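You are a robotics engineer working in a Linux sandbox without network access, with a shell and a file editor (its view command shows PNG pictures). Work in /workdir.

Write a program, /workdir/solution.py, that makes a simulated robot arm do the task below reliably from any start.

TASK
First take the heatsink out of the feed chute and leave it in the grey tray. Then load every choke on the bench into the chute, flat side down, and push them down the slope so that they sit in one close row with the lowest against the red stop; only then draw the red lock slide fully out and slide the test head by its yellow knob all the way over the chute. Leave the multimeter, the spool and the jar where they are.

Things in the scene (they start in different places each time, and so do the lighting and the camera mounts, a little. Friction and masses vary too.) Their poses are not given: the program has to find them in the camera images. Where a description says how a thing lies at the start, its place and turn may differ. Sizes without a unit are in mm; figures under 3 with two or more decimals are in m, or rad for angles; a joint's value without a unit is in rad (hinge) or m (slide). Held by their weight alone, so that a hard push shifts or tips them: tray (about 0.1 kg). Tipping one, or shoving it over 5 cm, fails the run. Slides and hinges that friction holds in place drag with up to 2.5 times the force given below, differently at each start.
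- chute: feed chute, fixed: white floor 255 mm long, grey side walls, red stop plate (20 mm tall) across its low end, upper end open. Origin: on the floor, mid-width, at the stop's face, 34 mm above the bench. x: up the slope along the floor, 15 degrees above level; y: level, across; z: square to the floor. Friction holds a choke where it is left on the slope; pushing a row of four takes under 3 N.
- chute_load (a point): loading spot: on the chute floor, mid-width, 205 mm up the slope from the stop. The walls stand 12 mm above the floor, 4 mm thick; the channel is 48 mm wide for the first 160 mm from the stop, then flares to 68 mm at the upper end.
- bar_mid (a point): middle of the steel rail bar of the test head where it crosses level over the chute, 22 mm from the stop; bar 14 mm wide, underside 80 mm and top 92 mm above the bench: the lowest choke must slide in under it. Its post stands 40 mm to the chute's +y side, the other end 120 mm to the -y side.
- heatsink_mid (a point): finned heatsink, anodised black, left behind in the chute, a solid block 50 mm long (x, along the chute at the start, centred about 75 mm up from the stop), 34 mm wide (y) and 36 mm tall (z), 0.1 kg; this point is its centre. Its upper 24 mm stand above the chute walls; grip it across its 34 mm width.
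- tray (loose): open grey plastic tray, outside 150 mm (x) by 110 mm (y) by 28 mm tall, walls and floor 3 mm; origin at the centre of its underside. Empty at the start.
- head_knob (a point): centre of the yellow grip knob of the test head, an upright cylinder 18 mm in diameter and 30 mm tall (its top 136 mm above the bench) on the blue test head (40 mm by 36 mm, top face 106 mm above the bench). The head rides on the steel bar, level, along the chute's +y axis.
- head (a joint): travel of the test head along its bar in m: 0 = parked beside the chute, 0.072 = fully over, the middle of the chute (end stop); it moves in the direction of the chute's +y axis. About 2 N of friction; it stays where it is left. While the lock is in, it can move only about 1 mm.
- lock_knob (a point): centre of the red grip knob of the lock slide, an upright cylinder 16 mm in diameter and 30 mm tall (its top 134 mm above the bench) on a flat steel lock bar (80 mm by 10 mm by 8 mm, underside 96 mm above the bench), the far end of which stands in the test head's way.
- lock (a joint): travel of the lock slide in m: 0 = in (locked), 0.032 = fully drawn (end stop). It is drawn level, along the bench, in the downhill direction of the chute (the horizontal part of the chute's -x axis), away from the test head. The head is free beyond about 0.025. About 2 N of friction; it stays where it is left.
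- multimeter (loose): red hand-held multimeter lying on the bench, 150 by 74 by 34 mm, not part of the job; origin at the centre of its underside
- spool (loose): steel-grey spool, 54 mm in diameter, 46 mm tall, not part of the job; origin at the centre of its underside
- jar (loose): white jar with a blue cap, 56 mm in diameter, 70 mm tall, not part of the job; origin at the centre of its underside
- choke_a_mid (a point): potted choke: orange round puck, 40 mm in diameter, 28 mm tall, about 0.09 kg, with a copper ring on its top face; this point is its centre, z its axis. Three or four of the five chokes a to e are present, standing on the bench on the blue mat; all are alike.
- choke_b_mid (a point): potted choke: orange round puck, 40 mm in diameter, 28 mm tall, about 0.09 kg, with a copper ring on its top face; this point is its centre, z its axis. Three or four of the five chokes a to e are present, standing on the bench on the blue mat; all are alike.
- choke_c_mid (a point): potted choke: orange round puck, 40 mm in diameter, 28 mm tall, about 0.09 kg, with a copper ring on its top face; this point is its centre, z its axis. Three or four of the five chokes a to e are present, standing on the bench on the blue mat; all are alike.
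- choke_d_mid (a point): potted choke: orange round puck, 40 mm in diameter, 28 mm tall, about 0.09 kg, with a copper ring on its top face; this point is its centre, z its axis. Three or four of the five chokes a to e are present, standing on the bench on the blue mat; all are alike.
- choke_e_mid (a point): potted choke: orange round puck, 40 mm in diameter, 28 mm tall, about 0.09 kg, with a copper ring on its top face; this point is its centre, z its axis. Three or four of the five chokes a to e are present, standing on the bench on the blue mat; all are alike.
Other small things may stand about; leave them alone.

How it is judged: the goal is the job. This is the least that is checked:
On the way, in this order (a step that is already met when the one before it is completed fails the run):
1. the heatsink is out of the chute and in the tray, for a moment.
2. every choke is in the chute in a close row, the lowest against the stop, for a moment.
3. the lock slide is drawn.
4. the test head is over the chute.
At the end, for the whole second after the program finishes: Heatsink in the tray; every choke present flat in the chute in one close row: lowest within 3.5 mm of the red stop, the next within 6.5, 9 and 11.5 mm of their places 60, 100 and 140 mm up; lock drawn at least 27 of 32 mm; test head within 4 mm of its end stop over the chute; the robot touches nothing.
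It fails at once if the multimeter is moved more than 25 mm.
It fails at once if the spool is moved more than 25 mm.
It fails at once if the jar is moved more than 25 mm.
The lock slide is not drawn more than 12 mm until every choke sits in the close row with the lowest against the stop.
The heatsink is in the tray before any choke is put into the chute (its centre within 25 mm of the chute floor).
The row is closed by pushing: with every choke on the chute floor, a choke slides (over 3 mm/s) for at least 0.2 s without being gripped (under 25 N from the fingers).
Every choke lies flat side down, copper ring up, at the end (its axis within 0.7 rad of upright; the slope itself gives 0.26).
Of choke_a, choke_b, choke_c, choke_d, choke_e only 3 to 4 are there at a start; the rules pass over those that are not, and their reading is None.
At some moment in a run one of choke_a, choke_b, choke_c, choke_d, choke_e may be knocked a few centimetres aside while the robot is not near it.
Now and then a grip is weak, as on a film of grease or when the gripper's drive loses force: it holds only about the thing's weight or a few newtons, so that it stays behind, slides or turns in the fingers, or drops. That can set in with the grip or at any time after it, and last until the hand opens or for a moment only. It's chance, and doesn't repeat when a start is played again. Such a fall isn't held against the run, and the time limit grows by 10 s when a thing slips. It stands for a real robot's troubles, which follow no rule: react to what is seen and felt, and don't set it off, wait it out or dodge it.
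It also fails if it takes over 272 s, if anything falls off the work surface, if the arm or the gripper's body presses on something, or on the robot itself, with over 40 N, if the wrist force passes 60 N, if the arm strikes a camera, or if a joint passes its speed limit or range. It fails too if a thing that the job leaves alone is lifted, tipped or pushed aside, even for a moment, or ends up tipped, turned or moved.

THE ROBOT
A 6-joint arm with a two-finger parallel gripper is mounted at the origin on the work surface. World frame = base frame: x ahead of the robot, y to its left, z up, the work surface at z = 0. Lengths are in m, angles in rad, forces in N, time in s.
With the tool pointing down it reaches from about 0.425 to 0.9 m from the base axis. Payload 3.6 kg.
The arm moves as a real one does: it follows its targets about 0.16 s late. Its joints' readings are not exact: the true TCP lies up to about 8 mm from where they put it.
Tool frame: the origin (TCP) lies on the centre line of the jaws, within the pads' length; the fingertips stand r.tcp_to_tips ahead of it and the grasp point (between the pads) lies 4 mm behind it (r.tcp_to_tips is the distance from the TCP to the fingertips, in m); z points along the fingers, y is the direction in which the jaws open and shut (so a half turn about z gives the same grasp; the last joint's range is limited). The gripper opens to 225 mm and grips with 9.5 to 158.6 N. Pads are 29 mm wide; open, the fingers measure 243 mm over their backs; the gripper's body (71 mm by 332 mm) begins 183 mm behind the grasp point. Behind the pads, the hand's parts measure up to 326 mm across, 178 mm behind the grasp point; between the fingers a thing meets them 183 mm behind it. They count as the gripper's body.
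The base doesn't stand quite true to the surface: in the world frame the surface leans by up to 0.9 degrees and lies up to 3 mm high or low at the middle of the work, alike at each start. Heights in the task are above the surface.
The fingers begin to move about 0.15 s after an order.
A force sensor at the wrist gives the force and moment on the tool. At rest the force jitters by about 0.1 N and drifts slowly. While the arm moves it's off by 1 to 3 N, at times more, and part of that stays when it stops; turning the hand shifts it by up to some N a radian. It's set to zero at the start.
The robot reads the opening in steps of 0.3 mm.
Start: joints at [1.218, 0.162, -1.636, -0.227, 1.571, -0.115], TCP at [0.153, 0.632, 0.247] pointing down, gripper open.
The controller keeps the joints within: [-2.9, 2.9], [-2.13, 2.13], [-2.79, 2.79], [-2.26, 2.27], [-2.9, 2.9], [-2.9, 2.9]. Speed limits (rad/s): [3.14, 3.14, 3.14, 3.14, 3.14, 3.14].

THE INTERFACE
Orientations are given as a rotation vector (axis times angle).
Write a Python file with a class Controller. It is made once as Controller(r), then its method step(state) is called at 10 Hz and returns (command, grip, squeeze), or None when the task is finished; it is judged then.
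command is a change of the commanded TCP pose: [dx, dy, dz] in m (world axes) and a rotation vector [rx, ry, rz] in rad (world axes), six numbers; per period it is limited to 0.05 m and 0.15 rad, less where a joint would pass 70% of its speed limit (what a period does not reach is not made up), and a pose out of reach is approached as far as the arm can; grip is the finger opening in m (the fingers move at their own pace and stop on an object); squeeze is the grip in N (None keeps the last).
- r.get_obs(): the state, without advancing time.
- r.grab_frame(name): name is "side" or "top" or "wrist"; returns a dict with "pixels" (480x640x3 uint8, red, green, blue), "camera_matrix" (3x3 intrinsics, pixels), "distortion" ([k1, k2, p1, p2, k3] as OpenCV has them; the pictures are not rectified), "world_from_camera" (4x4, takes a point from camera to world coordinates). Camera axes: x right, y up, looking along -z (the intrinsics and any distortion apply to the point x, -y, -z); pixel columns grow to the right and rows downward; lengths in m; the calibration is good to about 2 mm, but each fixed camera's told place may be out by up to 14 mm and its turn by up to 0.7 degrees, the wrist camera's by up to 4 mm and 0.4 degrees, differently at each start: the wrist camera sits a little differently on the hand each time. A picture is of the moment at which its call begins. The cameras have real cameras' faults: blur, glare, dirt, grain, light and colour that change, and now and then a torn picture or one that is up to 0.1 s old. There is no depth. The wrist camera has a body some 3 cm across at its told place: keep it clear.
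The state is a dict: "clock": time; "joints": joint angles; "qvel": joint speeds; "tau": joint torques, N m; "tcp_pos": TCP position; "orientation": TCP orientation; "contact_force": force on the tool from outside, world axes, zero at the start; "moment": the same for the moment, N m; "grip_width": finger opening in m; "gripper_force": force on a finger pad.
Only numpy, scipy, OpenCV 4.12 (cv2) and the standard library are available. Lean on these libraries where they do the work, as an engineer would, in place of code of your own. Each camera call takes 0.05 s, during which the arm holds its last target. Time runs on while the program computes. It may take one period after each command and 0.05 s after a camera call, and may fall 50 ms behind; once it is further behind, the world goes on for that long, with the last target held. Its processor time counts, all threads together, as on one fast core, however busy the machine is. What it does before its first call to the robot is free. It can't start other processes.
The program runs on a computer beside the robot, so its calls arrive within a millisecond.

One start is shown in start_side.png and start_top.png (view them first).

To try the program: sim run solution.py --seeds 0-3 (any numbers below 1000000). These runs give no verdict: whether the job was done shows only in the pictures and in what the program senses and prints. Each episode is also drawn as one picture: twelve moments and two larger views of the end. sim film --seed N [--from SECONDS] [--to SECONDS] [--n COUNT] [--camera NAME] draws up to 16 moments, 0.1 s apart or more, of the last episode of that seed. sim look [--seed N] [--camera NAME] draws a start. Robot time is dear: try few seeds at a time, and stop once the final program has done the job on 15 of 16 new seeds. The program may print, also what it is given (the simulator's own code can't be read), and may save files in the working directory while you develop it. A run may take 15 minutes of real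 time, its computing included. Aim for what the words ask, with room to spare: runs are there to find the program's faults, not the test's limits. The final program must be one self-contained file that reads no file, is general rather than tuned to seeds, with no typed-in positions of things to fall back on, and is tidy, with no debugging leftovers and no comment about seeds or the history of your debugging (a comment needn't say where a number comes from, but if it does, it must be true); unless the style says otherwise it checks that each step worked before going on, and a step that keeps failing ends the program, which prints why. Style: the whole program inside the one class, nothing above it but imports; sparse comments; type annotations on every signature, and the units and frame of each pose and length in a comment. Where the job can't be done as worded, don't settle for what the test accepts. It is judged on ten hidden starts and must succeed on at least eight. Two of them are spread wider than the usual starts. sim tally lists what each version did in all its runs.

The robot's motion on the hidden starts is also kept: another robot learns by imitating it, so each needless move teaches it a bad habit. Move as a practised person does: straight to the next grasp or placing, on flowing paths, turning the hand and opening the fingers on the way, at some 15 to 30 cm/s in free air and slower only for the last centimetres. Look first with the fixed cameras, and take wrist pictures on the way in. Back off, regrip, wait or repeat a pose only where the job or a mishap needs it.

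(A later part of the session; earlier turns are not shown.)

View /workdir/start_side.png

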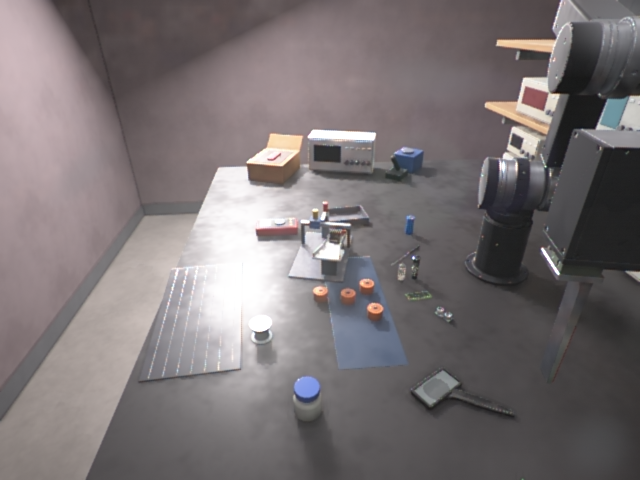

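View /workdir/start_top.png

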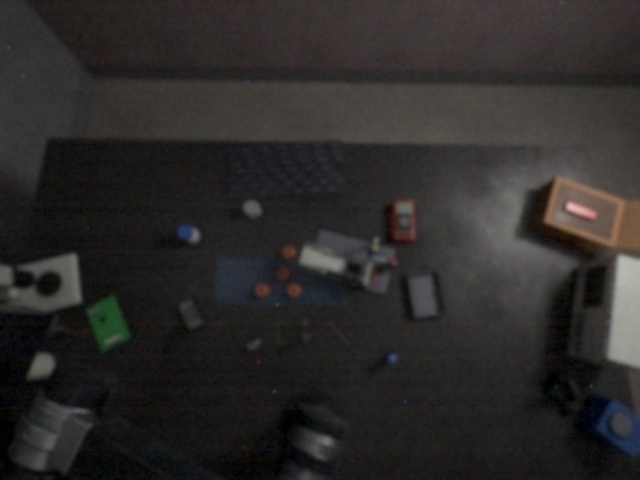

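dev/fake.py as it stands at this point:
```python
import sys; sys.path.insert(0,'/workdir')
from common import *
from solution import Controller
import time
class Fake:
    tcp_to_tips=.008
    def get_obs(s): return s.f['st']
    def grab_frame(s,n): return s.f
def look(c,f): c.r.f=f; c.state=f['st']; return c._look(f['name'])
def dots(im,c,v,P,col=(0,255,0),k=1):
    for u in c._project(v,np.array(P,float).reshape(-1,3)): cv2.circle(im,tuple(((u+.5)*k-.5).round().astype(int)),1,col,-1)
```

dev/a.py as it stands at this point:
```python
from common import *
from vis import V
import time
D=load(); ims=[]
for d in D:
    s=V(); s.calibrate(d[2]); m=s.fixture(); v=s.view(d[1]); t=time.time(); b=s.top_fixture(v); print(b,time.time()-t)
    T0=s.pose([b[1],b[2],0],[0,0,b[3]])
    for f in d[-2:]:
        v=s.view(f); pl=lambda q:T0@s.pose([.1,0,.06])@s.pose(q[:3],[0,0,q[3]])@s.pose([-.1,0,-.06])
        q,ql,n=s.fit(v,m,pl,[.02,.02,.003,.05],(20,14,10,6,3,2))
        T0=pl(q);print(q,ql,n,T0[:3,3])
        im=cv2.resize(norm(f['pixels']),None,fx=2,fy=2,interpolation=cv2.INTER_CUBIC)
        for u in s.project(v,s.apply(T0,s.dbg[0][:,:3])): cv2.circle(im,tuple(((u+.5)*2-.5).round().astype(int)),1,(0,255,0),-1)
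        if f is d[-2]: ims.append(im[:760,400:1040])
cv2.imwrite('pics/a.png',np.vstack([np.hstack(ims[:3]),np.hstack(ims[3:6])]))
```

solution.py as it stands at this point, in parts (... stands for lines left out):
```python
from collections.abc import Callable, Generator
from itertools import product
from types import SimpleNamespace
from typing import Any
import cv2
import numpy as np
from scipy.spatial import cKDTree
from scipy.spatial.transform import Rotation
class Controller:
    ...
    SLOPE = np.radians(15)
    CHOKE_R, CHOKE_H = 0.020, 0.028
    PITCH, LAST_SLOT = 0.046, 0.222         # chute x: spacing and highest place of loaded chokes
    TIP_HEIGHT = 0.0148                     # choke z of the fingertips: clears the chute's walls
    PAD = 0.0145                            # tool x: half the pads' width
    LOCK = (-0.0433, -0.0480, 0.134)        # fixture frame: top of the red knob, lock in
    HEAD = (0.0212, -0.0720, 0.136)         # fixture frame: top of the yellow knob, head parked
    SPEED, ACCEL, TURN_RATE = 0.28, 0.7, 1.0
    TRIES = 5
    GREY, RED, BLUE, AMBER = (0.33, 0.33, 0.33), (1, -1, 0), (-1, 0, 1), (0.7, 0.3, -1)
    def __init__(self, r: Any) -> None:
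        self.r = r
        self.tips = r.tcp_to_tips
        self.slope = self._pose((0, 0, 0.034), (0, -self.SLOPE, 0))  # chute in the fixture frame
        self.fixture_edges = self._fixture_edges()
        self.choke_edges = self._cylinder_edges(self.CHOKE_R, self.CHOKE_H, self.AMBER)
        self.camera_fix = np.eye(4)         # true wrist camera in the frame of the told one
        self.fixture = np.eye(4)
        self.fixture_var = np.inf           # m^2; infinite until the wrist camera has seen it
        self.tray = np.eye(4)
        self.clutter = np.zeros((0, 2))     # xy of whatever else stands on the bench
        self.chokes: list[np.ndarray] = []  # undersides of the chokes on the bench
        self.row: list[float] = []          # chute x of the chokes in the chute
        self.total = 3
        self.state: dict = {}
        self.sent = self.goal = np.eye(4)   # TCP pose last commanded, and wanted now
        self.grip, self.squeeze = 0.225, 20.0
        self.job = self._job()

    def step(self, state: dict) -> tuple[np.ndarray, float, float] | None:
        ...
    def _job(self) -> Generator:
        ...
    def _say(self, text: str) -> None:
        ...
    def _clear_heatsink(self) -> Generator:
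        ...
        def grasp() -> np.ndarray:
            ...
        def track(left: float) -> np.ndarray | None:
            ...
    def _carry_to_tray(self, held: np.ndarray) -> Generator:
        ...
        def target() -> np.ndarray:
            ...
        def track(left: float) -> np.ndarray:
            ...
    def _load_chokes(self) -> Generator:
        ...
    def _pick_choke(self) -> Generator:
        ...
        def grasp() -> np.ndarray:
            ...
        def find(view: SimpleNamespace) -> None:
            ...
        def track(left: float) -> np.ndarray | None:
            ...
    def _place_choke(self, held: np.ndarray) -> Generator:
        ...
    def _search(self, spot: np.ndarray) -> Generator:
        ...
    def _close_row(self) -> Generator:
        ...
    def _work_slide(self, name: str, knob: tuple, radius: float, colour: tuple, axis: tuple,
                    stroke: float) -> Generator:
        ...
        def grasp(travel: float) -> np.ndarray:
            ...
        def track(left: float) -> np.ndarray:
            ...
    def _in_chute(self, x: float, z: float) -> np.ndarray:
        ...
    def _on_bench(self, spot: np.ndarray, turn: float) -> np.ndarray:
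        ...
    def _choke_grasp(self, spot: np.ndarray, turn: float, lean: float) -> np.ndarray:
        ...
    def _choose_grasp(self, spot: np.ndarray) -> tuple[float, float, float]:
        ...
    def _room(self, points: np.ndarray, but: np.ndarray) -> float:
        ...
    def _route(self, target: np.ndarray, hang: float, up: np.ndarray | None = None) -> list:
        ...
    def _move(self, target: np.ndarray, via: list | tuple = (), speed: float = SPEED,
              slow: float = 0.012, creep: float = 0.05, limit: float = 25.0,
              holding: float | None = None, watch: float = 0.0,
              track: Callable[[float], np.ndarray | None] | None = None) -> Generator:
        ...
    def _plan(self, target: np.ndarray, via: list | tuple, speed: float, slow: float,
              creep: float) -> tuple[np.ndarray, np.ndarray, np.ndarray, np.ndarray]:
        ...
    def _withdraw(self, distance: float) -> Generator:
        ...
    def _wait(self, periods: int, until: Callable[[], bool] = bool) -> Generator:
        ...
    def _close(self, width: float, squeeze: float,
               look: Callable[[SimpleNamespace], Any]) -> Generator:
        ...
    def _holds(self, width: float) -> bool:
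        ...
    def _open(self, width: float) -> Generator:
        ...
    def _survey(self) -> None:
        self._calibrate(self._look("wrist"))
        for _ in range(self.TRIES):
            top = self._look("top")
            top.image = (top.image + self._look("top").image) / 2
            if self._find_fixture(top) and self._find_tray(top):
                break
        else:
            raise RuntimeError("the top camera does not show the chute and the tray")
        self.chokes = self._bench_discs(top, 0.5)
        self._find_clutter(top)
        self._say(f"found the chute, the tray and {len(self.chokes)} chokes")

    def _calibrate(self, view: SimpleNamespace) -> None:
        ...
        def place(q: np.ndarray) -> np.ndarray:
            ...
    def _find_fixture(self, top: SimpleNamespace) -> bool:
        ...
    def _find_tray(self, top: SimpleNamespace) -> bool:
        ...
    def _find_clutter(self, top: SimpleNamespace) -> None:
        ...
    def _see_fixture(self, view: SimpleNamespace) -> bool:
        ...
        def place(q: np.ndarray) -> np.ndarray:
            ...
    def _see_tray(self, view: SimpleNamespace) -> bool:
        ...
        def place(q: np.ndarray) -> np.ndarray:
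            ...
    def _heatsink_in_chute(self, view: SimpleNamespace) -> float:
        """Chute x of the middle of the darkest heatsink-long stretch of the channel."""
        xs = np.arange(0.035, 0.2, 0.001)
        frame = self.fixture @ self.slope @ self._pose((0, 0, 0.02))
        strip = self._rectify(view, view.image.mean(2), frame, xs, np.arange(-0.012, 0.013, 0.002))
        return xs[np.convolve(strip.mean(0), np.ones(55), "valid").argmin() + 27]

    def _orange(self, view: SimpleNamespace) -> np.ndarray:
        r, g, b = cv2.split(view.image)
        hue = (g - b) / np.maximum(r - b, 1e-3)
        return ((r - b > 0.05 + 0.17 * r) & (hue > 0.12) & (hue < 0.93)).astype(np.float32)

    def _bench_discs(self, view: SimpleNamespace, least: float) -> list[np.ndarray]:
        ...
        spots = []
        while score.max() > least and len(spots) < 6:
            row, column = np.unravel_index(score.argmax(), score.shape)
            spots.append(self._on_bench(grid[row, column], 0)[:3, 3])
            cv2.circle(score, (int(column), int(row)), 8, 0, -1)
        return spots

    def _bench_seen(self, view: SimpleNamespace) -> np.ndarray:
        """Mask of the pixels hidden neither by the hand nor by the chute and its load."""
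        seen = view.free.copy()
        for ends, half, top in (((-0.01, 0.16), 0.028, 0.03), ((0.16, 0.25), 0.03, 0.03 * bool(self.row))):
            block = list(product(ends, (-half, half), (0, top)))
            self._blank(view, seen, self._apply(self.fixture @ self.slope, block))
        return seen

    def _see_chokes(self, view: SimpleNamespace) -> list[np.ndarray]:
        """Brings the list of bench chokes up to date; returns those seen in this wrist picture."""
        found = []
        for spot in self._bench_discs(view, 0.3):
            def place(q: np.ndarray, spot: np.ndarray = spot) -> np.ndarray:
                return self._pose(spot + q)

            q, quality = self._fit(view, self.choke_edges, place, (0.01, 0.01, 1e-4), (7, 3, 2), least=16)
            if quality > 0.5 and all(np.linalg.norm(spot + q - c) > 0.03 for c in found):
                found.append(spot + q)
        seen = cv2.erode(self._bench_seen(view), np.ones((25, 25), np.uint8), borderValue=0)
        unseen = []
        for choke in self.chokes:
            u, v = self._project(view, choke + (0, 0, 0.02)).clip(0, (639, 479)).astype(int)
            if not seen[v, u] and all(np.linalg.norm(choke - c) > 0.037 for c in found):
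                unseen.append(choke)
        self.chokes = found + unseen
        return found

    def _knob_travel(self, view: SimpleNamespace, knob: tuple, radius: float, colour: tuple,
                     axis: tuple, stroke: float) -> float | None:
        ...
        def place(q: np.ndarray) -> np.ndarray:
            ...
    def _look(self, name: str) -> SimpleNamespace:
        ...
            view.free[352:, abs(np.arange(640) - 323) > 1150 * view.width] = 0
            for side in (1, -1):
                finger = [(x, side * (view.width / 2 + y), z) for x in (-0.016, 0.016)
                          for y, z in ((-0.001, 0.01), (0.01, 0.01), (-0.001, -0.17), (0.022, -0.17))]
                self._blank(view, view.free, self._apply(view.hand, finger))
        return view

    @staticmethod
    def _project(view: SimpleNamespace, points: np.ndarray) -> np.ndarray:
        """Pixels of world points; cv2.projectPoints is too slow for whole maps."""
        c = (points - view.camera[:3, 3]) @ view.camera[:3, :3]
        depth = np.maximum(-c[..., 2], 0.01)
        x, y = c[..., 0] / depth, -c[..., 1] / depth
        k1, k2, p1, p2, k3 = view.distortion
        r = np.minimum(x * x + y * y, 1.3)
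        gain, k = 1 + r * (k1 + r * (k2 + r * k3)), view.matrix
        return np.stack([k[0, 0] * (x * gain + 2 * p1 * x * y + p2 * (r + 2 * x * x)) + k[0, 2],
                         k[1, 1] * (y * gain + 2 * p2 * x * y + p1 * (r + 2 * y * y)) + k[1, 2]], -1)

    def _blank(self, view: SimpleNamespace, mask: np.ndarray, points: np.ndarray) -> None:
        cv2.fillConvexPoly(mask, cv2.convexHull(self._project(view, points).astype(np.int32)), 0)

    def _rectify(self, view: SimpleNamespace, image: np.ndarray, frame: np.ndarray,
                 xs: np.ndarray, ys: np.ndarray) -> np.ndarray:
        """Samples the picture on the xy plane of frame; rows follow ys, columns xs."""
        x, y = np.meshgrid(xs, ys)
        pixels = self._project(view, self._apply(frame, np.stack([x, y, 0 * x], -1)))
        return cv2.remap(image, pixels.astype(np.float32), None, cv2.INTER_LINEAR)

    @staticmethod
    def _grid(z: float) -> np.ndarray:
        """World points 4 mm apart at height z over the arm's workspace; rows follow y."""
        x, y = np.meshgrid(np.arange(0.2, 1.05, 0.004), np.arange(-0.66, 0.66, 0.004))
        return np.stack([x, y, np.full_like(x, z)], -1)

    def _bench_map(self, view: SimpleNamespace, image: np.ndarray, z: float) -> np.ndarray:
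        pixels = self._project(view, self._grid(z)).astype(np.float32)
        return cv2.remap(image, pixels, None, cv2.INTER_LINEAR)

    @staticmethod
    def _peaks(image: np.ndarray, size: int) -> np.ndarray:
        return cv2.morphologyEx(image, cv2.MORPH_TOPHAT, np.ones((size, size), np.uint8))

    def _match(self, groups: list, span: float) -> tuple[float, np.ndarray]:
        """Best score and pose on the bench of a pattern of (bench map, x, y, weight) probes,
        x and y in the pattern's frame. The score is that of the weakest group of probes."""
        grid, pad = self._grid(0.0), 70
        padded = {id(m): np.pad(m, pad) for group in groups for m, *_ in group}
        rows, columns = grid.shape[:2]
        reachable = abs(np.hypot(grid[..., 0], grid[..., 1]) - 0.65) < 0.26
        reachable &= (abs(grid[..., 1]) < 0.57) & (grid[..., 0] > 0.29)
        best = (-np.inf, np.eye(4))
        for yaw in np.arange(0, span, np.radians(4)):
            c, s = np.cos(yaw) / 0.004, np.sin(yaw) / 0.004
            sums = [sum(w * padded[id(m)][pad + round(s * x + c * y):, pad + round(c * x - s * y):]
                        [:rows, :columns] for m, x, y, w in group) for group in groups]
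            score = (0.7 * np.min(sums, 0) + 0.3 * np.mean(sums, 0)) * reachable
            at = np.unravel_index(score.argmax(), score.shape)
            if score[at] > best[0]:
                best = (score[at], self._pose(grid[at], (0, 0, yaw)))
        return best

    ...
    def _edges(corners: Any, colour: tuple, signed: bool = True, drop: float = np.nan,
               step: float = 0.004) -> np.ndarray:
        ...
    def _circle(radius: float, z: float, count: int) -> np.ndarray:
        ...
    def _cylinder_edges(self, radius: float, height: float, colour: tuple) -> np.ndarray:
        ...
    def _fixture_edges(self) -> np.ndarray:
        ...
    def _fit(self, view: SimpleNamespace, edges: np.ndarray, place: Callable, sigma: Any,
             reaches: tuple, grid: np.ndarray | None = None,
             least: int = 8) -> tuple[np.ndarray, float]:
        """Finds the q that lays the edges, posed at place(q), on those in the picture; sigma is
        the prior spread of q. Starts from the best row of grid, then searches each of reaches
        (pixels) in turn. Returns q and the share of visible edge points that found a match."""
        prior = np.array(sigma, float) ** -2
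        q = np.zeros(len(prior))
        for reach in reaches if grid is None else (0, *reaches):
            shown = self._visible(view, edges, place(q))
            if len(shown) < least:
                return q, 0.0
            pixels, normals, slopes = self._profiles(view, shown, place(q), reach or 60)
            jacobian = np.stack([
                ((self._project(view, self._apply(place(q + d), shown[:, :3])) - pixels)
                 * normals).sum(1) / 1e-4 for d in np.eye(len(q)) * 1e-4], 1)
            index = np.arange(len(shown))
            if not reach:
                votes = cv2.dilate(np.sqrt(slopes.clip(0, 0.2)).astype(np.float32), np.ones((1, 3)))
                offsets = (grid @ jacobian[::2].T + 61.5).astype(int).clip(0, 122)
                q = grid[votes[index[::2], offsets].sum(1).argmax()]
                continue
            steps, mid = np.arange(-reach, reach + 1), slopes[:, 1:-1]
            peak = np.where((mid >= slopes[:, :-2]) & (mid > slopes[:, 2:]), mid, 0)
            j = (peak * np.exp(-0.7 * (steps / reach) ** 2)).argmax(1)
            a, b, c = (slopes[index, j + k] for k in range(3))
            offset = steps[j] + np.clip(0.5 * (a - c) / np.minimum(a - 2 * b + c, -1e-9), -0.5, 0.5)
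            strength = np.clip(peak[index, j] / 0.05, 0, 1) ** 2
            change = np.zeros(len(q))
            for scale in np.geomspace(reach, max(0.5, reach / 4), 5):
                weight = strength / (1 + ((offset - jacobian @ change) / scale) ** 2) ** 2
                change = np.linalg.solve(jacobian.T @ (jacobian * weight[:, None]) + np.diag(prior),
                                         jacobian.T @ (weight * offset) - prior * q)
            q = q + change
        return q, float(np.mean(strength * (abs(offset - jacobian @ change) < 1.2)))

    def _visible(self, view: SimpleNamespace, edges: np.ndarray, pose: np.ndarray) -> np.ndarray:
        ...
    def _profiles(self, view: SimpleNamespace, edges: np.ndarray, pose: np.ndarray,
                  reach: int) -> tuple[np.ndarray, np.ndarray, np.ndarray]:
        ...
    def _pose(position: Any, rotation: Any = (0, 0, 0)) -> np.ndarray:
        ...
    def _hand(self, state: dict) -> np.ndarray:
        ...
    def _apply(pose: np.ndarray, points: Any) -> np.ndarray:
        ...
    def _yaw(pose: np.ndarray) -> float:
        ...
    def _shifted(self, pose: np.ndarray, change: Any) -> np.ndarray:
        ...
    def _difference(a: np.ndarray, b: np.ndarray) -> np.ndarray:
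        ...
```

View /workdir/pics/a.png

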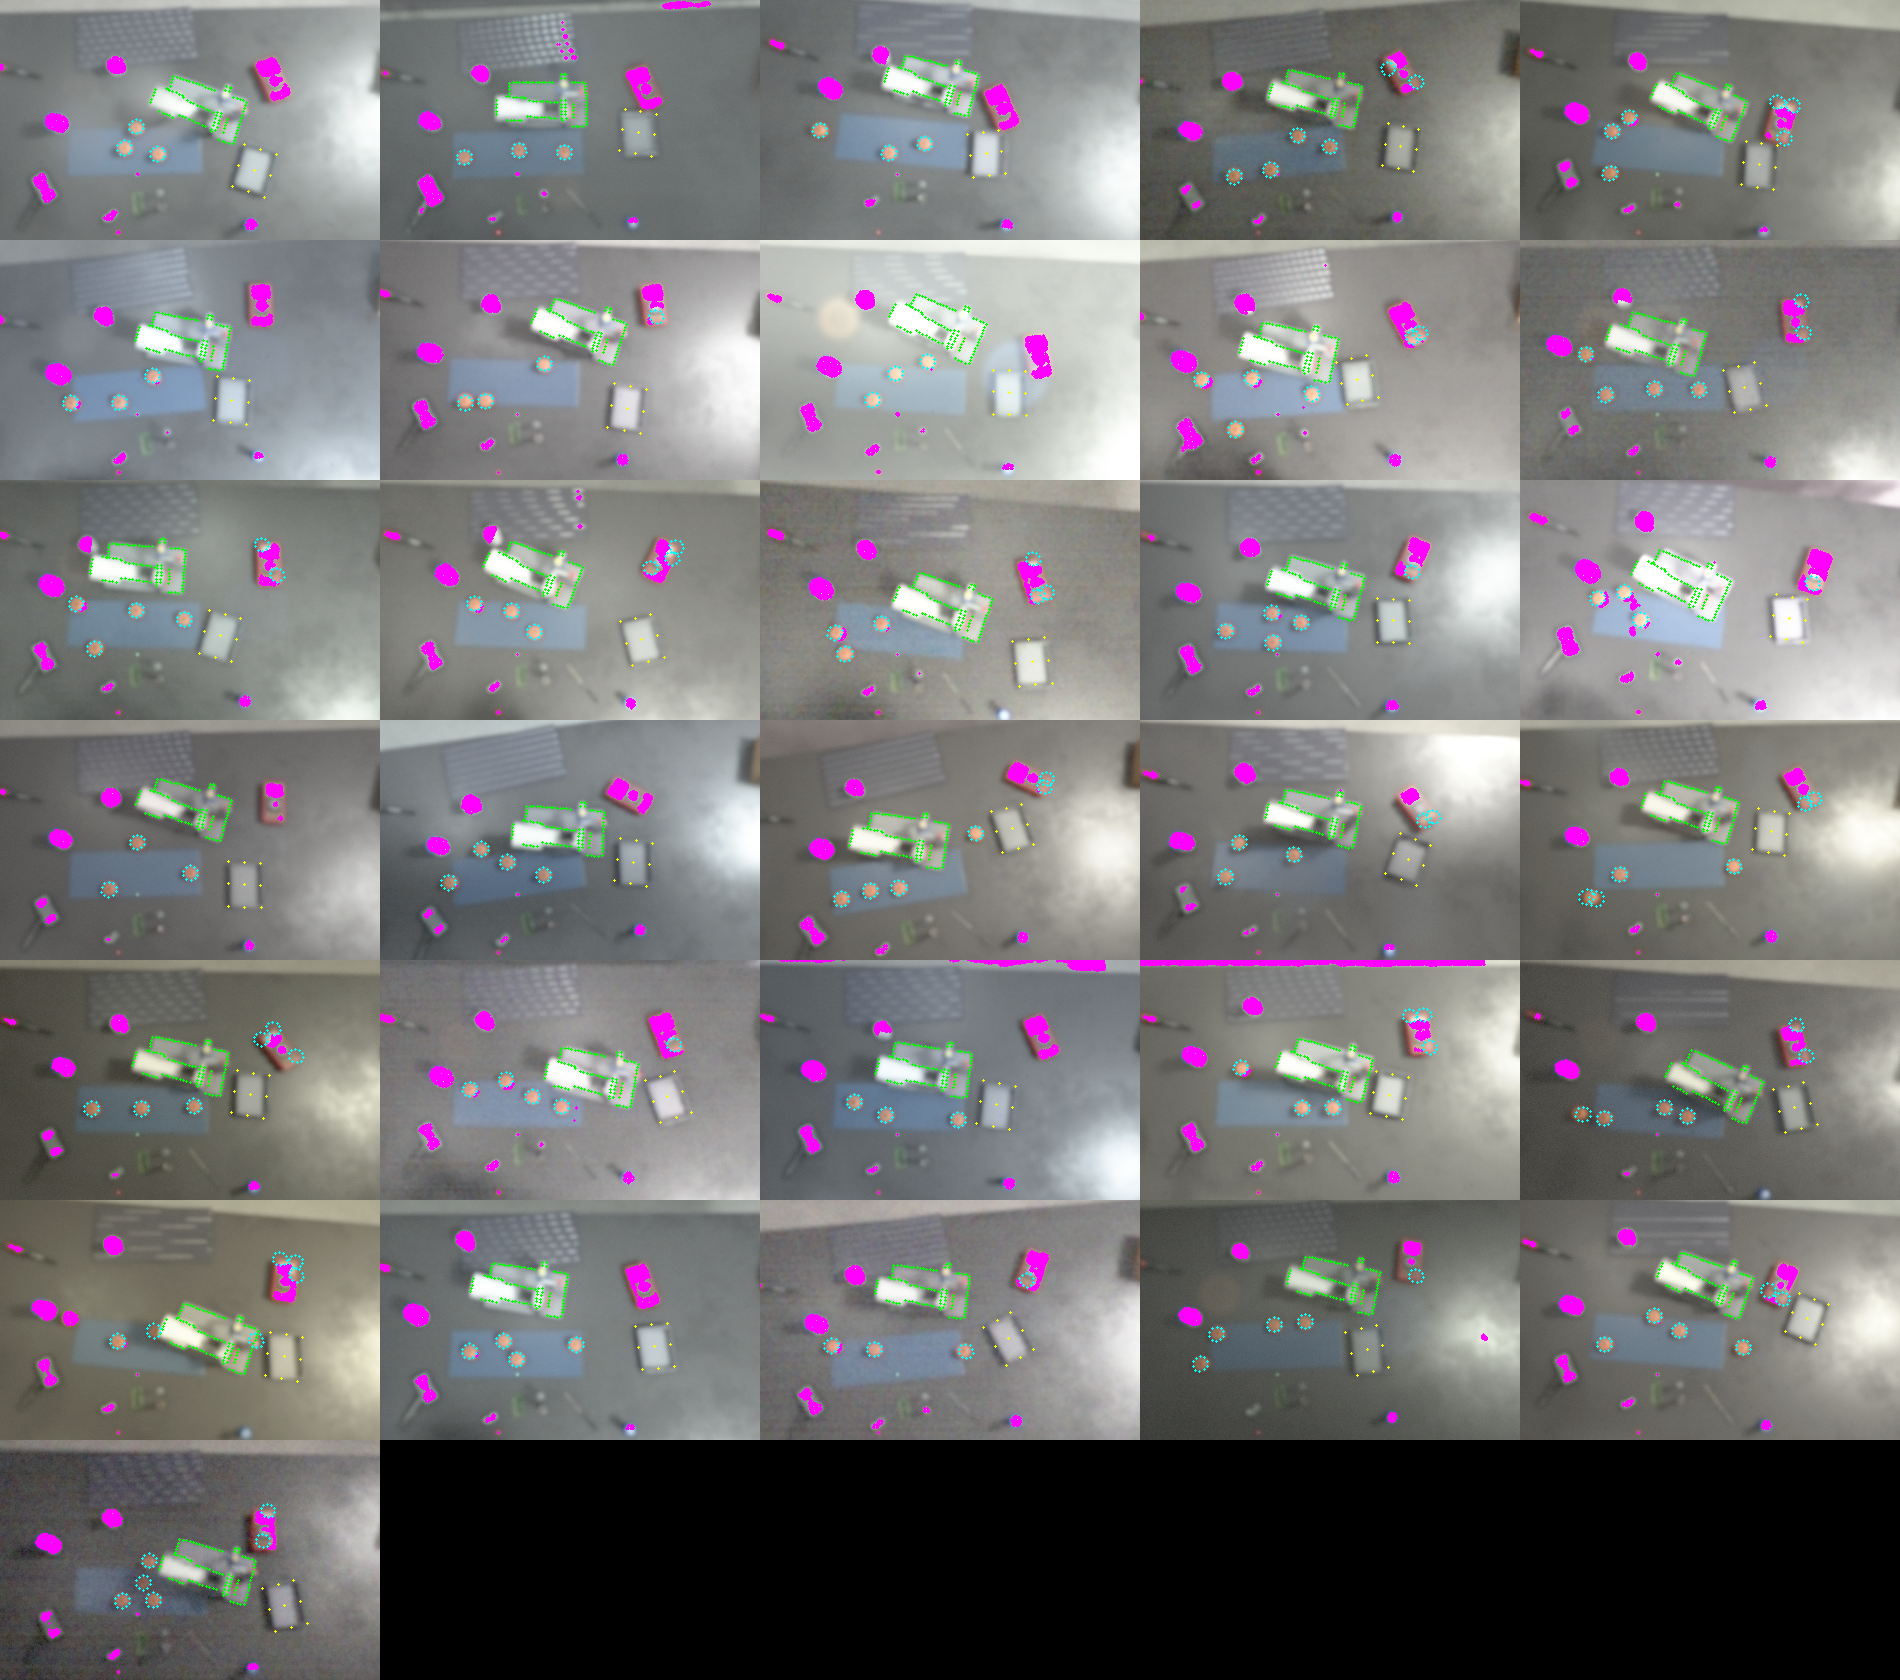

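```bash
cd /workdir; cat > dev/a.py <<'E'
from fake import *
D=load(); fs=[d[1] for d in D]
for p in sorted(glob.glob('data/top/*.png'))+['start_top.png']: fs.append(dict(D[0][1],pixels=cv2.imread(p)[...,::-1].copy()))
def orange(img):
    s=img[:380:6,::6].reshape(-1,3); lum=s.sum(1); sat=np.ptp(s,axis=1)/(lum+.1); k=(sat<=np.percentile(sat,70))
    m=s[k].mean(0)+.03; img=img*(m.mean()/m).astype(np.float32)
    r,g,b=cv2.split(cv2.blur(img,(3,3)))
    return np.minimum(np.minimum(r-b,4*(r-g)),3*(g-b))/(r+.25)
ims=[]
for f in fs[:30]:
    c=Controller(Fake()); v=look(c,f); o=orange(v.image); ims.append(cv2.applyColorMap((o.clip(0,.6)/.6*255).astype(np.uint8),cv2.COLORMAP_TURBO)[150:350,160:480])
top=np.vstack([np.hstack(ims[i:i+6]) for i in range(0,30,6)]); ims=[]
for i in(-3,-2,-1):
  for d in D:
    c=Controller(Fake()); v=look(c,d[i]); o=orange(v.image); ims.append(cv2.applyColorMap((o.clip(0,.6)/.6*255).astype(np.uint8),cv2.COLORMAP_TURBO)[::2,::2])
cv2.imwrite('pics/a.png',np.vstack([top]+[np.hstack(ims[i:i+6]) for i in range(0,18,6)]))
E
python3 dev/a.py
```

View /workdir/pics/a.png

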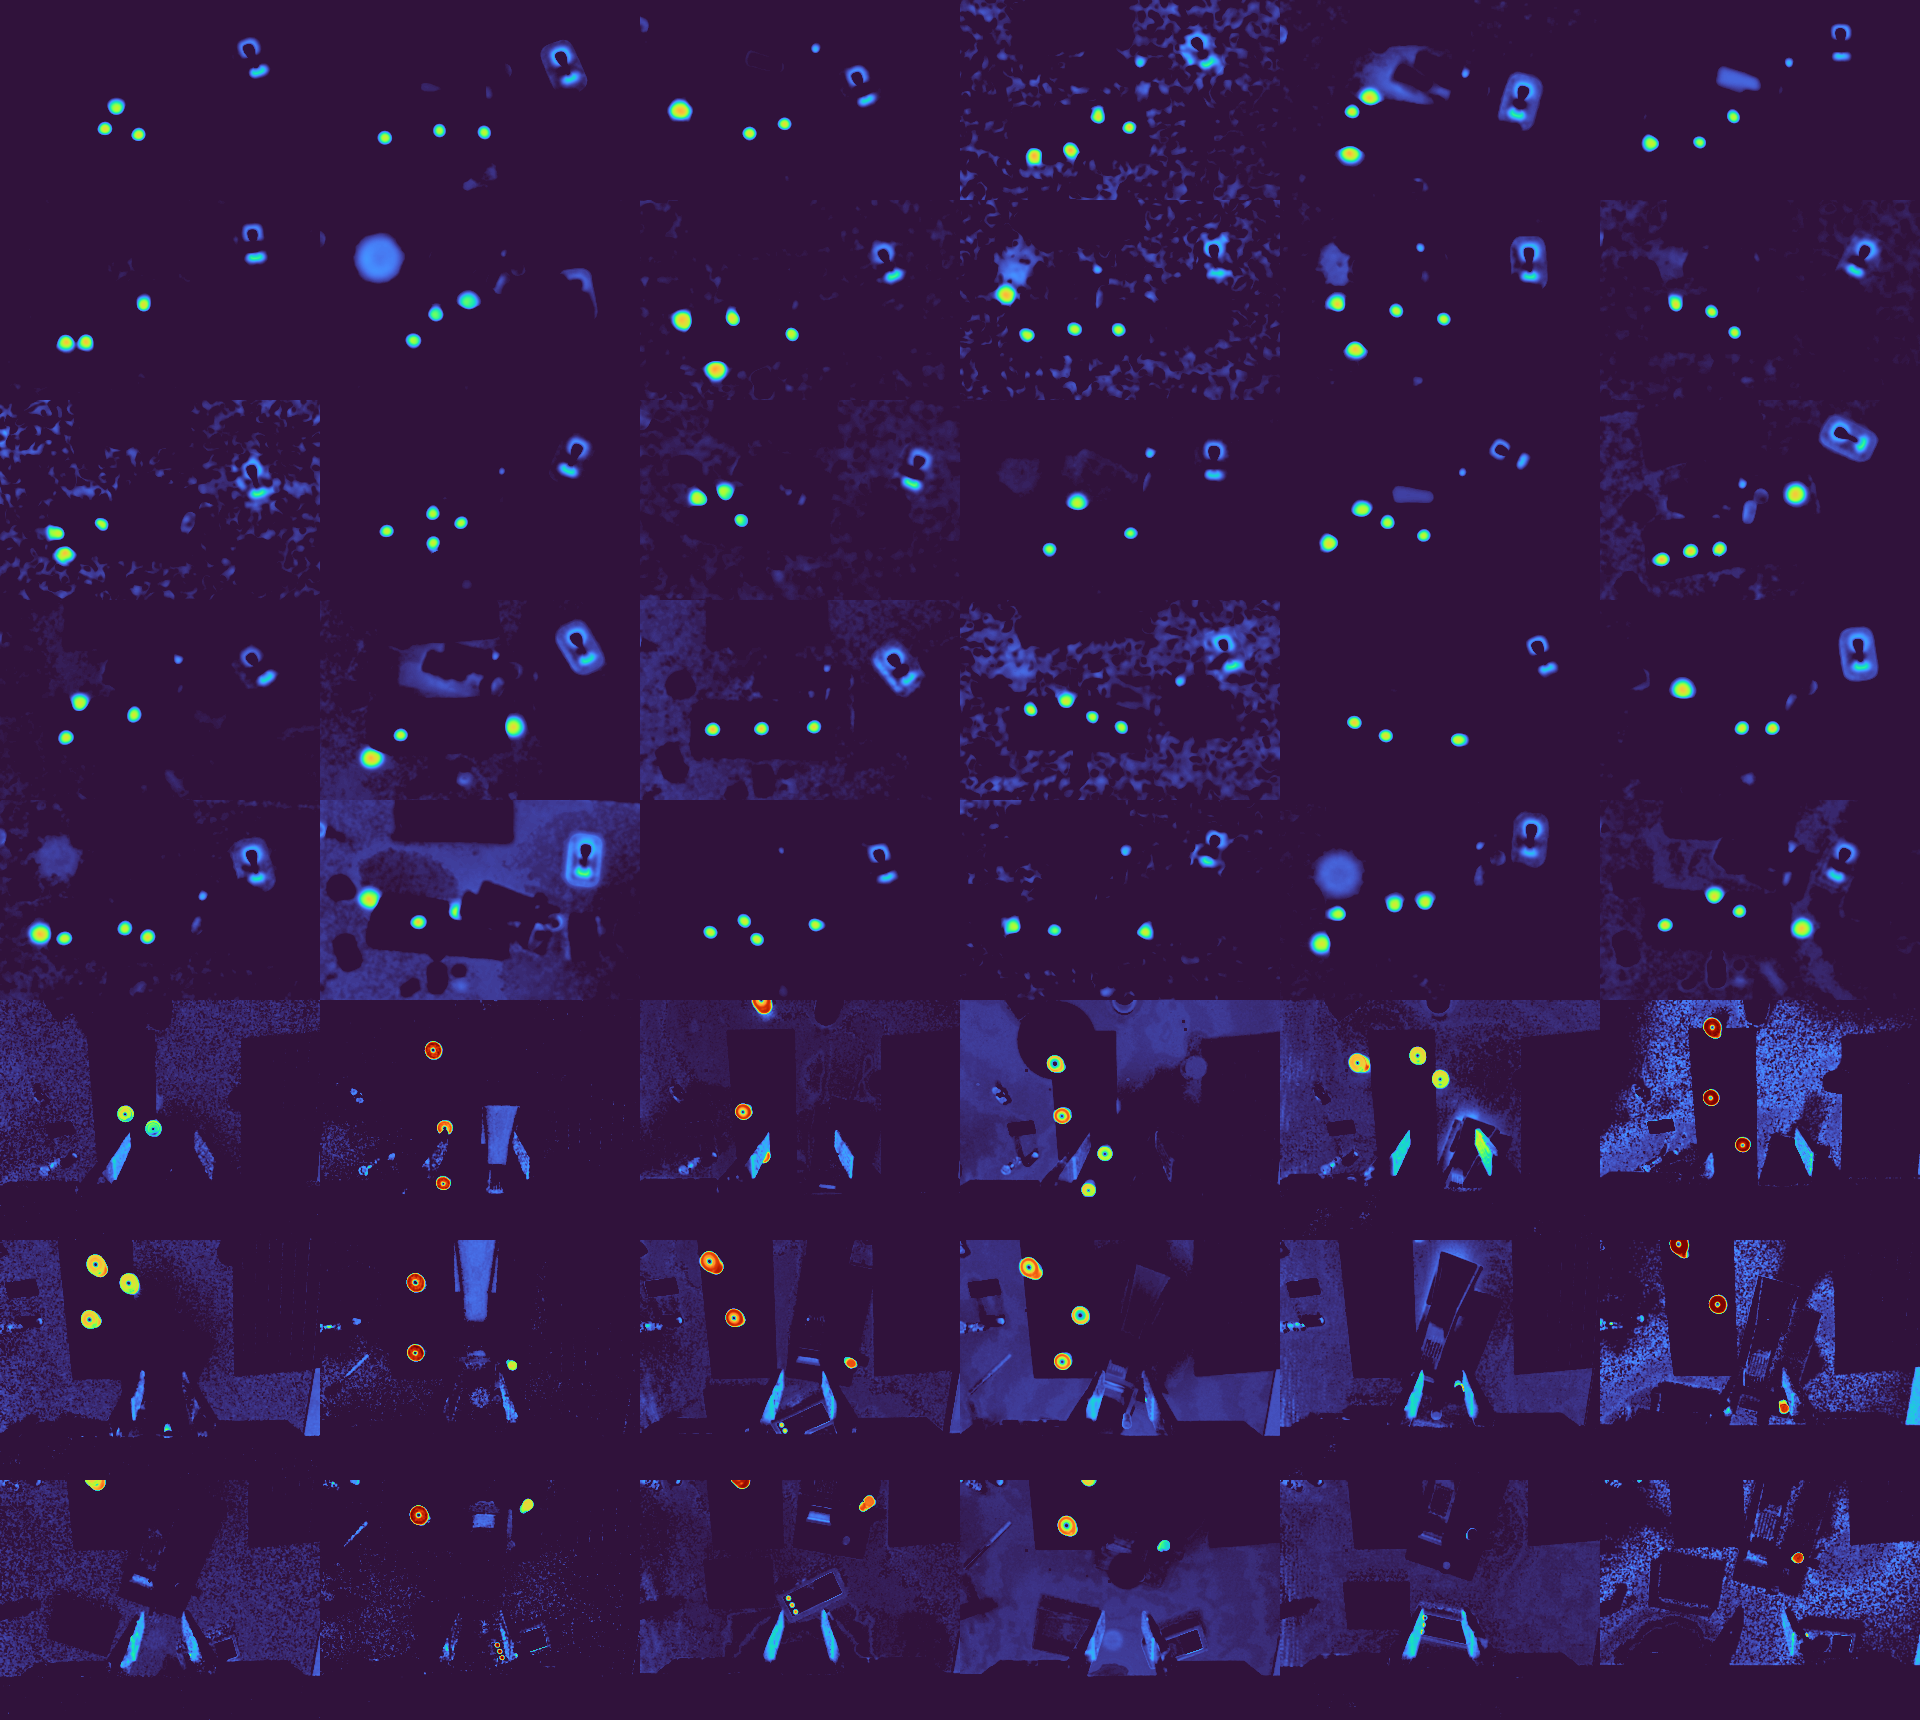

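```bash
cd /workdir; python3 - <<'E'
s=open('solution.py').read()
a=s.index("    def _orange("); b=s.index("    def _bench_seen(")
s=s[:a]+'''    @staticmethod
    def _orange(view: SimpleNamespace) -> np.ndarray:
        """How orange each pixel is: about 0.4 on a choke, 0 on grey, below 0 on red."""
        sample = view.image[:380:8, ::8].reshape(-1, 3)
        tint = np.ptp(sample, axis=1) / (sample.sum(1) + 0.1)
        white = sample[tint <= np.percentile(tint, 70)].mean(0) + 0.03
        r, g, b = (c * k for c, k in zip(cv2.split(cv2.blur(view.image, (3, 3))), white.mean() / white))
        orange = np.minimum(np.minimum(r - b, 4 * (r - g)), 3 * (g - b)) / (r + 0.25)
        return orange.clip(0, 0.4)

    def _bench_discs(self, view: SimpleNamespace, least: float) -> list[np.ndarray]:
        """Undersides of the chokes on the bench, roughly, from choke-sized orange patches."""
        cover = self._bench_map(view, self._orange(view) * self._bench_seen(view), 0.02)
        radius = np.hypot(*np.mgrid[-11:12, -11:12]) * 0.004
        disc, ring = radius < 0.019, (radius > 0.033) & (radius < 0.045)
        score = cv2.filter2D(cover, -1, disc / disc.sum() - ring / ring.sum())
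        grid = self._grid(0.0)
        score[abs(np.hypot(grid[..., 0], grid[..., 1]) - 0.65) > 0.3] = 0
        spots = []
        self.sc = []
        while score.max() > least and len(spots) < 5:
            self.sc.append(score.max())
            row, column = np.unravel_index(score.argmax(), score.shape)
            spots.append(self._on_bench(grid[row, column], 0)[:3, 3])
            cv2.circle(score, (int(column), int(row)), 8, 0, -1)
        return spots

'''+s[b:]
s=s.replace("""            self._blank(view, seen, self._apply(self.fixture @ self.slope, block))
""","""            self._blank(view, seen, self._apply(self.fixture @ self.slope, block))
        knob = list(product((-0.016, 0.016), (-0.016, 0.016), (-0.03, 0)))
        self._blank(view, seen, self._apply(self.fixture, np.add(self.HEAD, knob)))
""")
s=s.replace("_bench_discs(view, 0.3)","_bench_discs(view, 0.12)")
open('solution.py','w').write(s)
E
cat > dev/a.py <<'E'
from fake import *
D=load(); fs=[d[1] for d in D]
for p in sorted(glob.glob('data/top/*.png'))+['start_top.png']: fs.append(dict(D[0][1],pixels=cv2.imread(p)[...,::-1].copy()))
for f in fs:
    c=Controller(Fake()); v=look(c,f);c._find_fixture(v); c._bench_discs(v,.05); print(np.round(c.sc,2))
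for d in D:
    c=Controller(Fake()); c._calibrate(look(c,d[2])); v=look(c,d[1]);c._find_fixture(v); c._find_tray(v);c.chokes=c._bench_discs(v,.19); print('top',np.array(c.chokes)[:,:2].ravel(),c.tray[:2,3])
    for f in d[8:]:
        t=time.process_time();v=look(c,f); t1=time.process_time();a=c._see_fixture(v); t2=time.process_time();x=c._see_chokes(v);t3=time.process_time(); tr=c._see_tray(v)
        print(a,tr,np.diff([t,t1,t2,t3]).round(3),round(v.speed,2),c.fixture[:3,3],c.fixture[:2,2],np.round(c.sc,2),np.array([q[:2] for q in x]).ravel(),len(c.chokes),c.tray[:2,3],c._heatsink_in_chute(v).round(3))
E
python3 dev/a.py
```

```text
[0.27 0.27 0.27 0.13]
[0.25 0.24 0.23 0.11 0.06]
[0.31 0.27 0.26 0.12 0.07]
[0.34 0.32 0.28 0.26 0.13]
[0.31 0.3  0.26 0.14 0.08]
[0.28 0.23 0.21 0.1 ]
[0.3  0.3  0.28 0.16]
[0.23 0.22 0.22]
[0.34 0.33 0.3  0.26 0.16]
[0.31 0.26 0.26 0.24 0.12]
[0.32 0.3  0.25 0.24 0.13]
[0.27 0.24 0.23 0.13 0.06]
[0.31 0.27 0.23 0.14 0.07]
[0.24 0.24 0.23 0.23 0.13]
[0.29 0.27 0.22 0.17 0.06]
[0.27 0.22 0.19 0.12]
[0.31 0.28 0.25 0.23 0.09]
[0.3  0.29 0.28 0.28 0.13]
[0.29 0.27 0.27 0.12]
[0.3  0.28 0.24 0.11 0.1 ]
[0.29 0.28 0.26 0.1  0.06]
[0.27 0.25 0.23 0.22 0.14]
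[0.28 0.27 0.27 0.11 0.05]
[0.29 0.27 0.26 0.12 0.09]
[0.3  0.28 0.26 0.26 0.12]
[0.28 0.27 0.19 0.14 0.09]
[0.25 0.25 0.25 0.25 0.11]
[0.26 0.25 0.18 0.15 0.06]
[0.28 0.28 0.28 0.26 0.09]
[0.29 0.29 0.27 0.24 0.13]
[0.26 0.25 0.2  0.13 0.11]
top [0.472 0.152 0.544 0.112 0.448 0.036] [ 0.384 -0.284]
False False [0.002 0.002 0.01 ] 0.38 [ 0.54 -0.18  0.  ] [0. 0.] [0.15] [0.4525 0.1573] 3 [ 0.384 -0.284] 0.062
False False [0.002 0.002 0.013] 0.23 [ 0.54 -0.18  0.  ] [0. 0.] [0.24 0.2  0.14] [0.4551 0.156  0.4324 0.0421 0.5236 0.1186] 3 [ 0.384 -0.284] 0.062
False False [0.002 0.002 0.012] 0.01 [ 0.54 -0.18  0.  ] [0. 0.] [0.29 0.22] [0.4557 0.1562 0.5244 0.1183] 3 [ 0.384 -0.284] 0.062
True False [0.002 0.03  0.063] 0.0 [ 0.5337 -0.1742 -0.0038] [0.0001 0.0001] [0.35 0.34 0.32] [0.4561 0.1565 0.4333 0.0411 0.5253 0.1182] 3 [ 0.3758 -0.2774] 0.085
True True [0.015 0.016 0.048] 0.0 [ 0.5345 -0.174  -0.0039] [0.0045 0.0011] [0.18] [] 3 [ 0.382  -0.2891] 0.078
top [ 0.432  0.32   0.436 -0.024  0.448  0.132] [ 0.496 -0.284]
False False [0.003 0.002 0.013] 0.38 [ 0.576 -0.048  0.   ] [0. 0.] [0.38 0.35] [0.4346 0.3082 0.4516 0.1205] 3 [ 0.496 -0.284] 0.062
False False [0.002 0.002 0.013] 0.23 [ 0.576 -0.048  0.   ] [0. 0.] [0.38 0.38] [0.4378 0.3061 0.455  0.1213] 3 [ 0.496 -0.284] 0.062
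True False [0.002 0.011 0.062] 0.0 [ 0.5803 -0.063  -0.0098] [0.0004 0.    ] [0.38 0.38 0.25] [0.4354 0.3077 0.4535 0.117 ] 3 [ 0.5009 -0.299 ] 0.086
True False [0.002 0.016 0.061] 0.0 [ 0.5821 -0.0612 -0.0078] [0.0026 0.0023] [0.38 0.37] [ 0.4428 -0.0369  0.4548  0.1199] 3 [ 0.5009 -0.299 ] 0.069
True False [0.015 0.016 0.048] 0.0 [ 0.5834 -0.0603 -0.0061] [0.0025 0.0023] [0.38] [ 0.444  -0.0348] 3 [ 0.5009 -0.299 ] 0.113
top [0.464 0.396 0.408 0.148 0.452 0.028] [ 0.436 -0.188]
False False [0.002 0.002 0.013] 0.38 [ 0.62  -0.064  0.   ] [0. 0.] [0.38 0.38] [0.3983 0.1626 0.4553 0.4102] 3 [ 0.436 -0.188] 0.062
False False [0.002 0.002 0.015] 0.23 [ 0.62  -0.064  0.   ] [0. 0.] [0.37 0.37 0.24] [0.4434 0.045  0.4587 0.4087 0.3945 0.1544] 3 [ 0.436 -0.188] 0.062
False False [0.002 0.002 0.013] 0.0 [ 0.62  -0.064  0.   ] [0. 0.] [0.37 0.32] [0.4023 0.1602 0.458  0.411 ] 3 [ 0.436 -0.188] 0.141
True False [0.002 0.036 0.06 ] 0.0 [ 0.6121 -0.0495 -0.0076] [0.0005 0.0001] [0.37 0.37] [0.4437 0.0421 0.4    0.1613] 3 [ 0.4272 -0.1734] 0.081
True True [0.014 0.003 0.047] 0.0 [ 0.6128 -0.0487 -0.0061] [0.0008 0.0003] [0.18] [] 3 [ 0.4317 -0.1873] 0.103
top [ 0.4    0.276  0.408  0.152  0.524  0.048  0.472 -0.06 ] [ 0.448 -0.308]
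False False [0.002 0.002 0.013] 0.38 [ 0.596 -0.108  0.   ] [0. 0.] [0.19 0.16] [0.3847 0.2785 0.3922 0.1533] 4 [ 0.448 -0.308] 0.062
False False [0.002 0.002 0.015] 0.23 [ 0.596 -0.108  0.   ] [0. 0.] [0.35 0.27 0.23] [0.3873 0.2768 0.4994 0.0531 0.3945 0.1509] 4 [ 0.448 -0.308] 0.062
False False [0.002 0.002 0.016] 0.0 [ 0.596 -0.108  0.   ] [0. 0.] [0.34 0.28 0.28 0.16] [ 0.3957  0.1517  0.5009  0.0523  0.3878  0.277   0.4525 -0.0566] 4 [ 0.448 -0.308] 0.062
True False [0.002 0.031 0.059] 0.0 [ 0.5737 -0.1029 -0.0067] [0.0004 0.0001] [0.34 0.34 0.28] [ 0.3936  0.1522  0.4529 -0.0579  0.5013  0.0498] 4 [ 0.4276 -0.3035] 0.082
True True [0.014 0.015 0.046] 0.0 [ 0.5745 -0.102  -0.0049] [0.004  0.0019] [0.33] [ 0.4545 -0.0561] 4 [ 0.4337 -0.3128] 0.164
top [0.34  0.272 0.544 0.232 0.488 0.288] [ 0.412 -0.232]
False False [0.002 0.002 0.014] 0.38 [ 0.548 -0.088  0.   ] [0. 0.] [0.35 0.21 0.18] [0.3449 0.2763 0.4889 0.2899 0.5394 0.2381] 3 [ 0.412 -0.232] 0.062
False False [0.002 0.002 0.016] 0.23 [ 0.548 -0.088  0.   ] [0. 0.] [0.34 0.31 0.31] [0.3467 0.2762 0.49   0.2916 0.5423 0.2367] 3 [ 0.412 -0.232] 0.062
False False [0.002 0.002 0.014] 0.0 [ 0.548 -0.088  0.   ] [0. 0.] [0.35 0.33 0.31] [0.347  0.2767 0.4904 0.292  0.5429 0.2371] 3 [ 0.412 -0.232] 0.062
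True False [0.002 0.025 0.032] 0.0 [ 0.5536 -0.0868 -0.0062] [0.0003 0.0001] [] [] 3 [ 0.4201 -0.2316] 0.084
True True [0.014 0.015 0.032] 0.0 [ 0.5544 -0.0862 -0.0056] [0.0034 0.0021] [] [] 3 [ 0.4202 -0.2421] 0.145
top [0.44  0.348 0.5   0.06  0.424 0.184] [ 0.392 -0.196]
False False [0.002 0.002 0.013] 0.38 [ 0.56  -0.136  0.   ] [0. 0.] [0.39 0.38] [0.4168 0.1926 0.4295 0.3516] 3 [ 0.392 -0.196] 0.062
False False [0.002 0.002 0.016] 0.23 [ 0.56  -0.136  0.   ] [0. 0.] [0.39 0.38 0.37] [0.4198 0.1911 0.4944 0.0704 0.4326 0.35  ] 3 [ 0.392 -0.196] 0.062
False False [0.003 0.002 0.016] 0.01 [ 0.56  -0.136  0.   ] [0. 0.] [0.38 0.38 0.37] [0.4206 0.1908 0.4958 0.0697 0.4329 0.3508] 3 [ 0.392 -0.196] 0.062
True True [0.003 0.041 0.05 ] 0.0 [ 0.563  -0.1339 -0.006 ] [0.0002 0.0003] [0.38 0.34] [0.4962 0.0682 0.4191 0.1924] 3 [ 0.4074 -0.2085] 0.084
True True [0.003 0.016 0.048] 0.0 [ 0.5641 -0.1334 -0.0058] [0.0045 0.0027] [] [] 3 [ 0.4099 -0.2074] 0.078
```

```bash
cd /workdir; python3 - <<'E'
s=open('solution.py').read()
s=s.replace("        self.sc = []\n","").replace("            self.sc.append(score.max())\n","")
s=s.replace("_bench_discs(top, 0.5)","_bench_discs(top, 0.18)")
s=s.replace("(grid @ jacobian[::2].T + 61.5).astype(int).clip(0, 122)",'(np.einsum("gq,nq->gn", grid, jacobian[::2]) + 61.5).astype(int).clip(0, 122)')
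s=s.replace("        self.r = r\n","        cv2.setNumThreads(1)\n        self.r = r\n")
open('solution.py','w').write(s)
E
cat > dev/wrap.txt <<'E'

Base=Controller
import pickle,time,os
class Rec:
    def __init__(s,r,c): s.r=r; s.c=c; s.tcp_to_tips=r.tcp_to_tips
    def get_obs(s): s.st=s.r.get_obs(); return s.st
    def grab_frame(s,n):
        f=s.r.grab_frame(n); c=s.c
        c.frames.append(dict(f,name=n,st=s.st,fixture=c.fixture.copy(),fix=c.camera_fix.copy(),tray=c.tray.copy(),row=list(c.row),chokes=[np.copy(x) for x in c.chokes])); return f
class Controller(Base):
    def __init__(s,r):
        s.frames=[]; s.log=[]; s.fits=[]; Base.__init__(s,Rec(r,s)); s.tag='%d'%(time.time()*1000%1e9)
    def _fit(s,v,e,*a,**k):
        r=Base._fit(s,v,e,*a,**k); s.fits.append((s.state['clock'],len(e),*r)); return r
    def step(s,st):
        t=time.process_time()
        try: o=Base.step(s,st)
        except Exception:
            import traceback; print(traceback.format_exc()); o=None
        s.log.append(dict(st,goal=s.sent.copy(),fixture=s.fixture.copy(),grip=s.grip,cpu=time.process_time()-t))
        if o is None:
            pickle.dump((s.frames,s.log,s.fits),open('/workdir/data/r_%s.pkl'%s.tag,'wb')); print('log',s.tag)
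        return o
E
cat > dev/go.sh <<'E'
cd /workdir; cat solution.py dev/wrap.txt > dev/logged.py; sim run dev/logged.py --seeds $1
E
cat > dev/show.py <<'E'
from fake import *
F,L,Q=pickle.load(open('/workdir/data/r_%s.pkl'%sys.argv[1],'rb')); a,b=map(float,sys.argv[2:4])
c=Controller(Fake())
def f(x,p=1): return ' '.join('%6.*f'%(p,v) for v in x)
for l in L:
    if a<=l['clock']<=b:
        T=np.linalg.inv(l['fixture']@(c.slope if len(sys.argv)>4 else np.eye(4)))
        print('%5.2f'%l['clock'],'cmd',f(c._apply(T,l['goal'][:3,3])*1e3),'at',f(c._apply(T,l['tcp_pos'])*1e3),'F',f(T[:3,:3]@l['contact_force']),'w %.1f g %.1f'%(l['grip_width']*1e3,l['gripper_force']),'cpu %d'%(l['cpu']*1e3), *['|%d %s %.2f'%(q[1],np.round(q[2]*1e3,1),q[3]) for q in Q if q[0]==l['clock'] and q[1]>60][:2])
E
bash dev/go.sh 0-1
```

```text
seed 0: ran (45.21 s, 0.16 s of it while the program computed)
  peaks (forces smoothed over 0.04 s; joint_speed as a share of its limit): {'wrist_N': 52.51, 'joint_speed': 0.36}
  printed:
      0.0 s  found the chute, the tray and 3 chokes
      6.1 s  heatsink in the tray
     10.5 s  choke 1 of 3 in the chute
     13.7 s  a choke slipped
     19.0 s  choke 2 of 3 in the chute
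     24.2 s  choke 3 of 3 in the chute
     26.1 s  row closed
     30.6 s  lock at 0.02194093419419285
     33.2 s  lock at 0.02961010802774608
     35.5 s  head at 0.004169419857117312
     37.6 s  head at 0.008904280603162916
     39.7 s  head at 0.013693589658312848
     41.8 s  head at 0.018424682359571683
     43.9 s  head at 0.02322430590198702
    Giving up at 43.9 s: the head did not reach its end stop
    log 223094678
seed 1: stopped at 24.33 s: the force at the wrist passed 60 N (24.33 s, 0.15 s of it while the program computed)
  peaks (forces smoothed over 0.04 s; joint_speed as a share of its limit): {'wrist_N': 60.17, 'joint_speed': 0.37}
  printed:
      0.0 s  found the chute, the tray and 3 chokes
      7.7 s  heatsink in the tray
     12.1 s  choke 1 of 3 in the chute
     16.1 s  choke 2 of 3 in the chute
     21.6 s  choke 3 of 3 in the chute
     23.9 s  row closed
seed 0 drawn, picture: /workdir/pics/film_9_0.png
seed 1 drawn, picture: /workdir/pics/film_9_1.png
2 run
```

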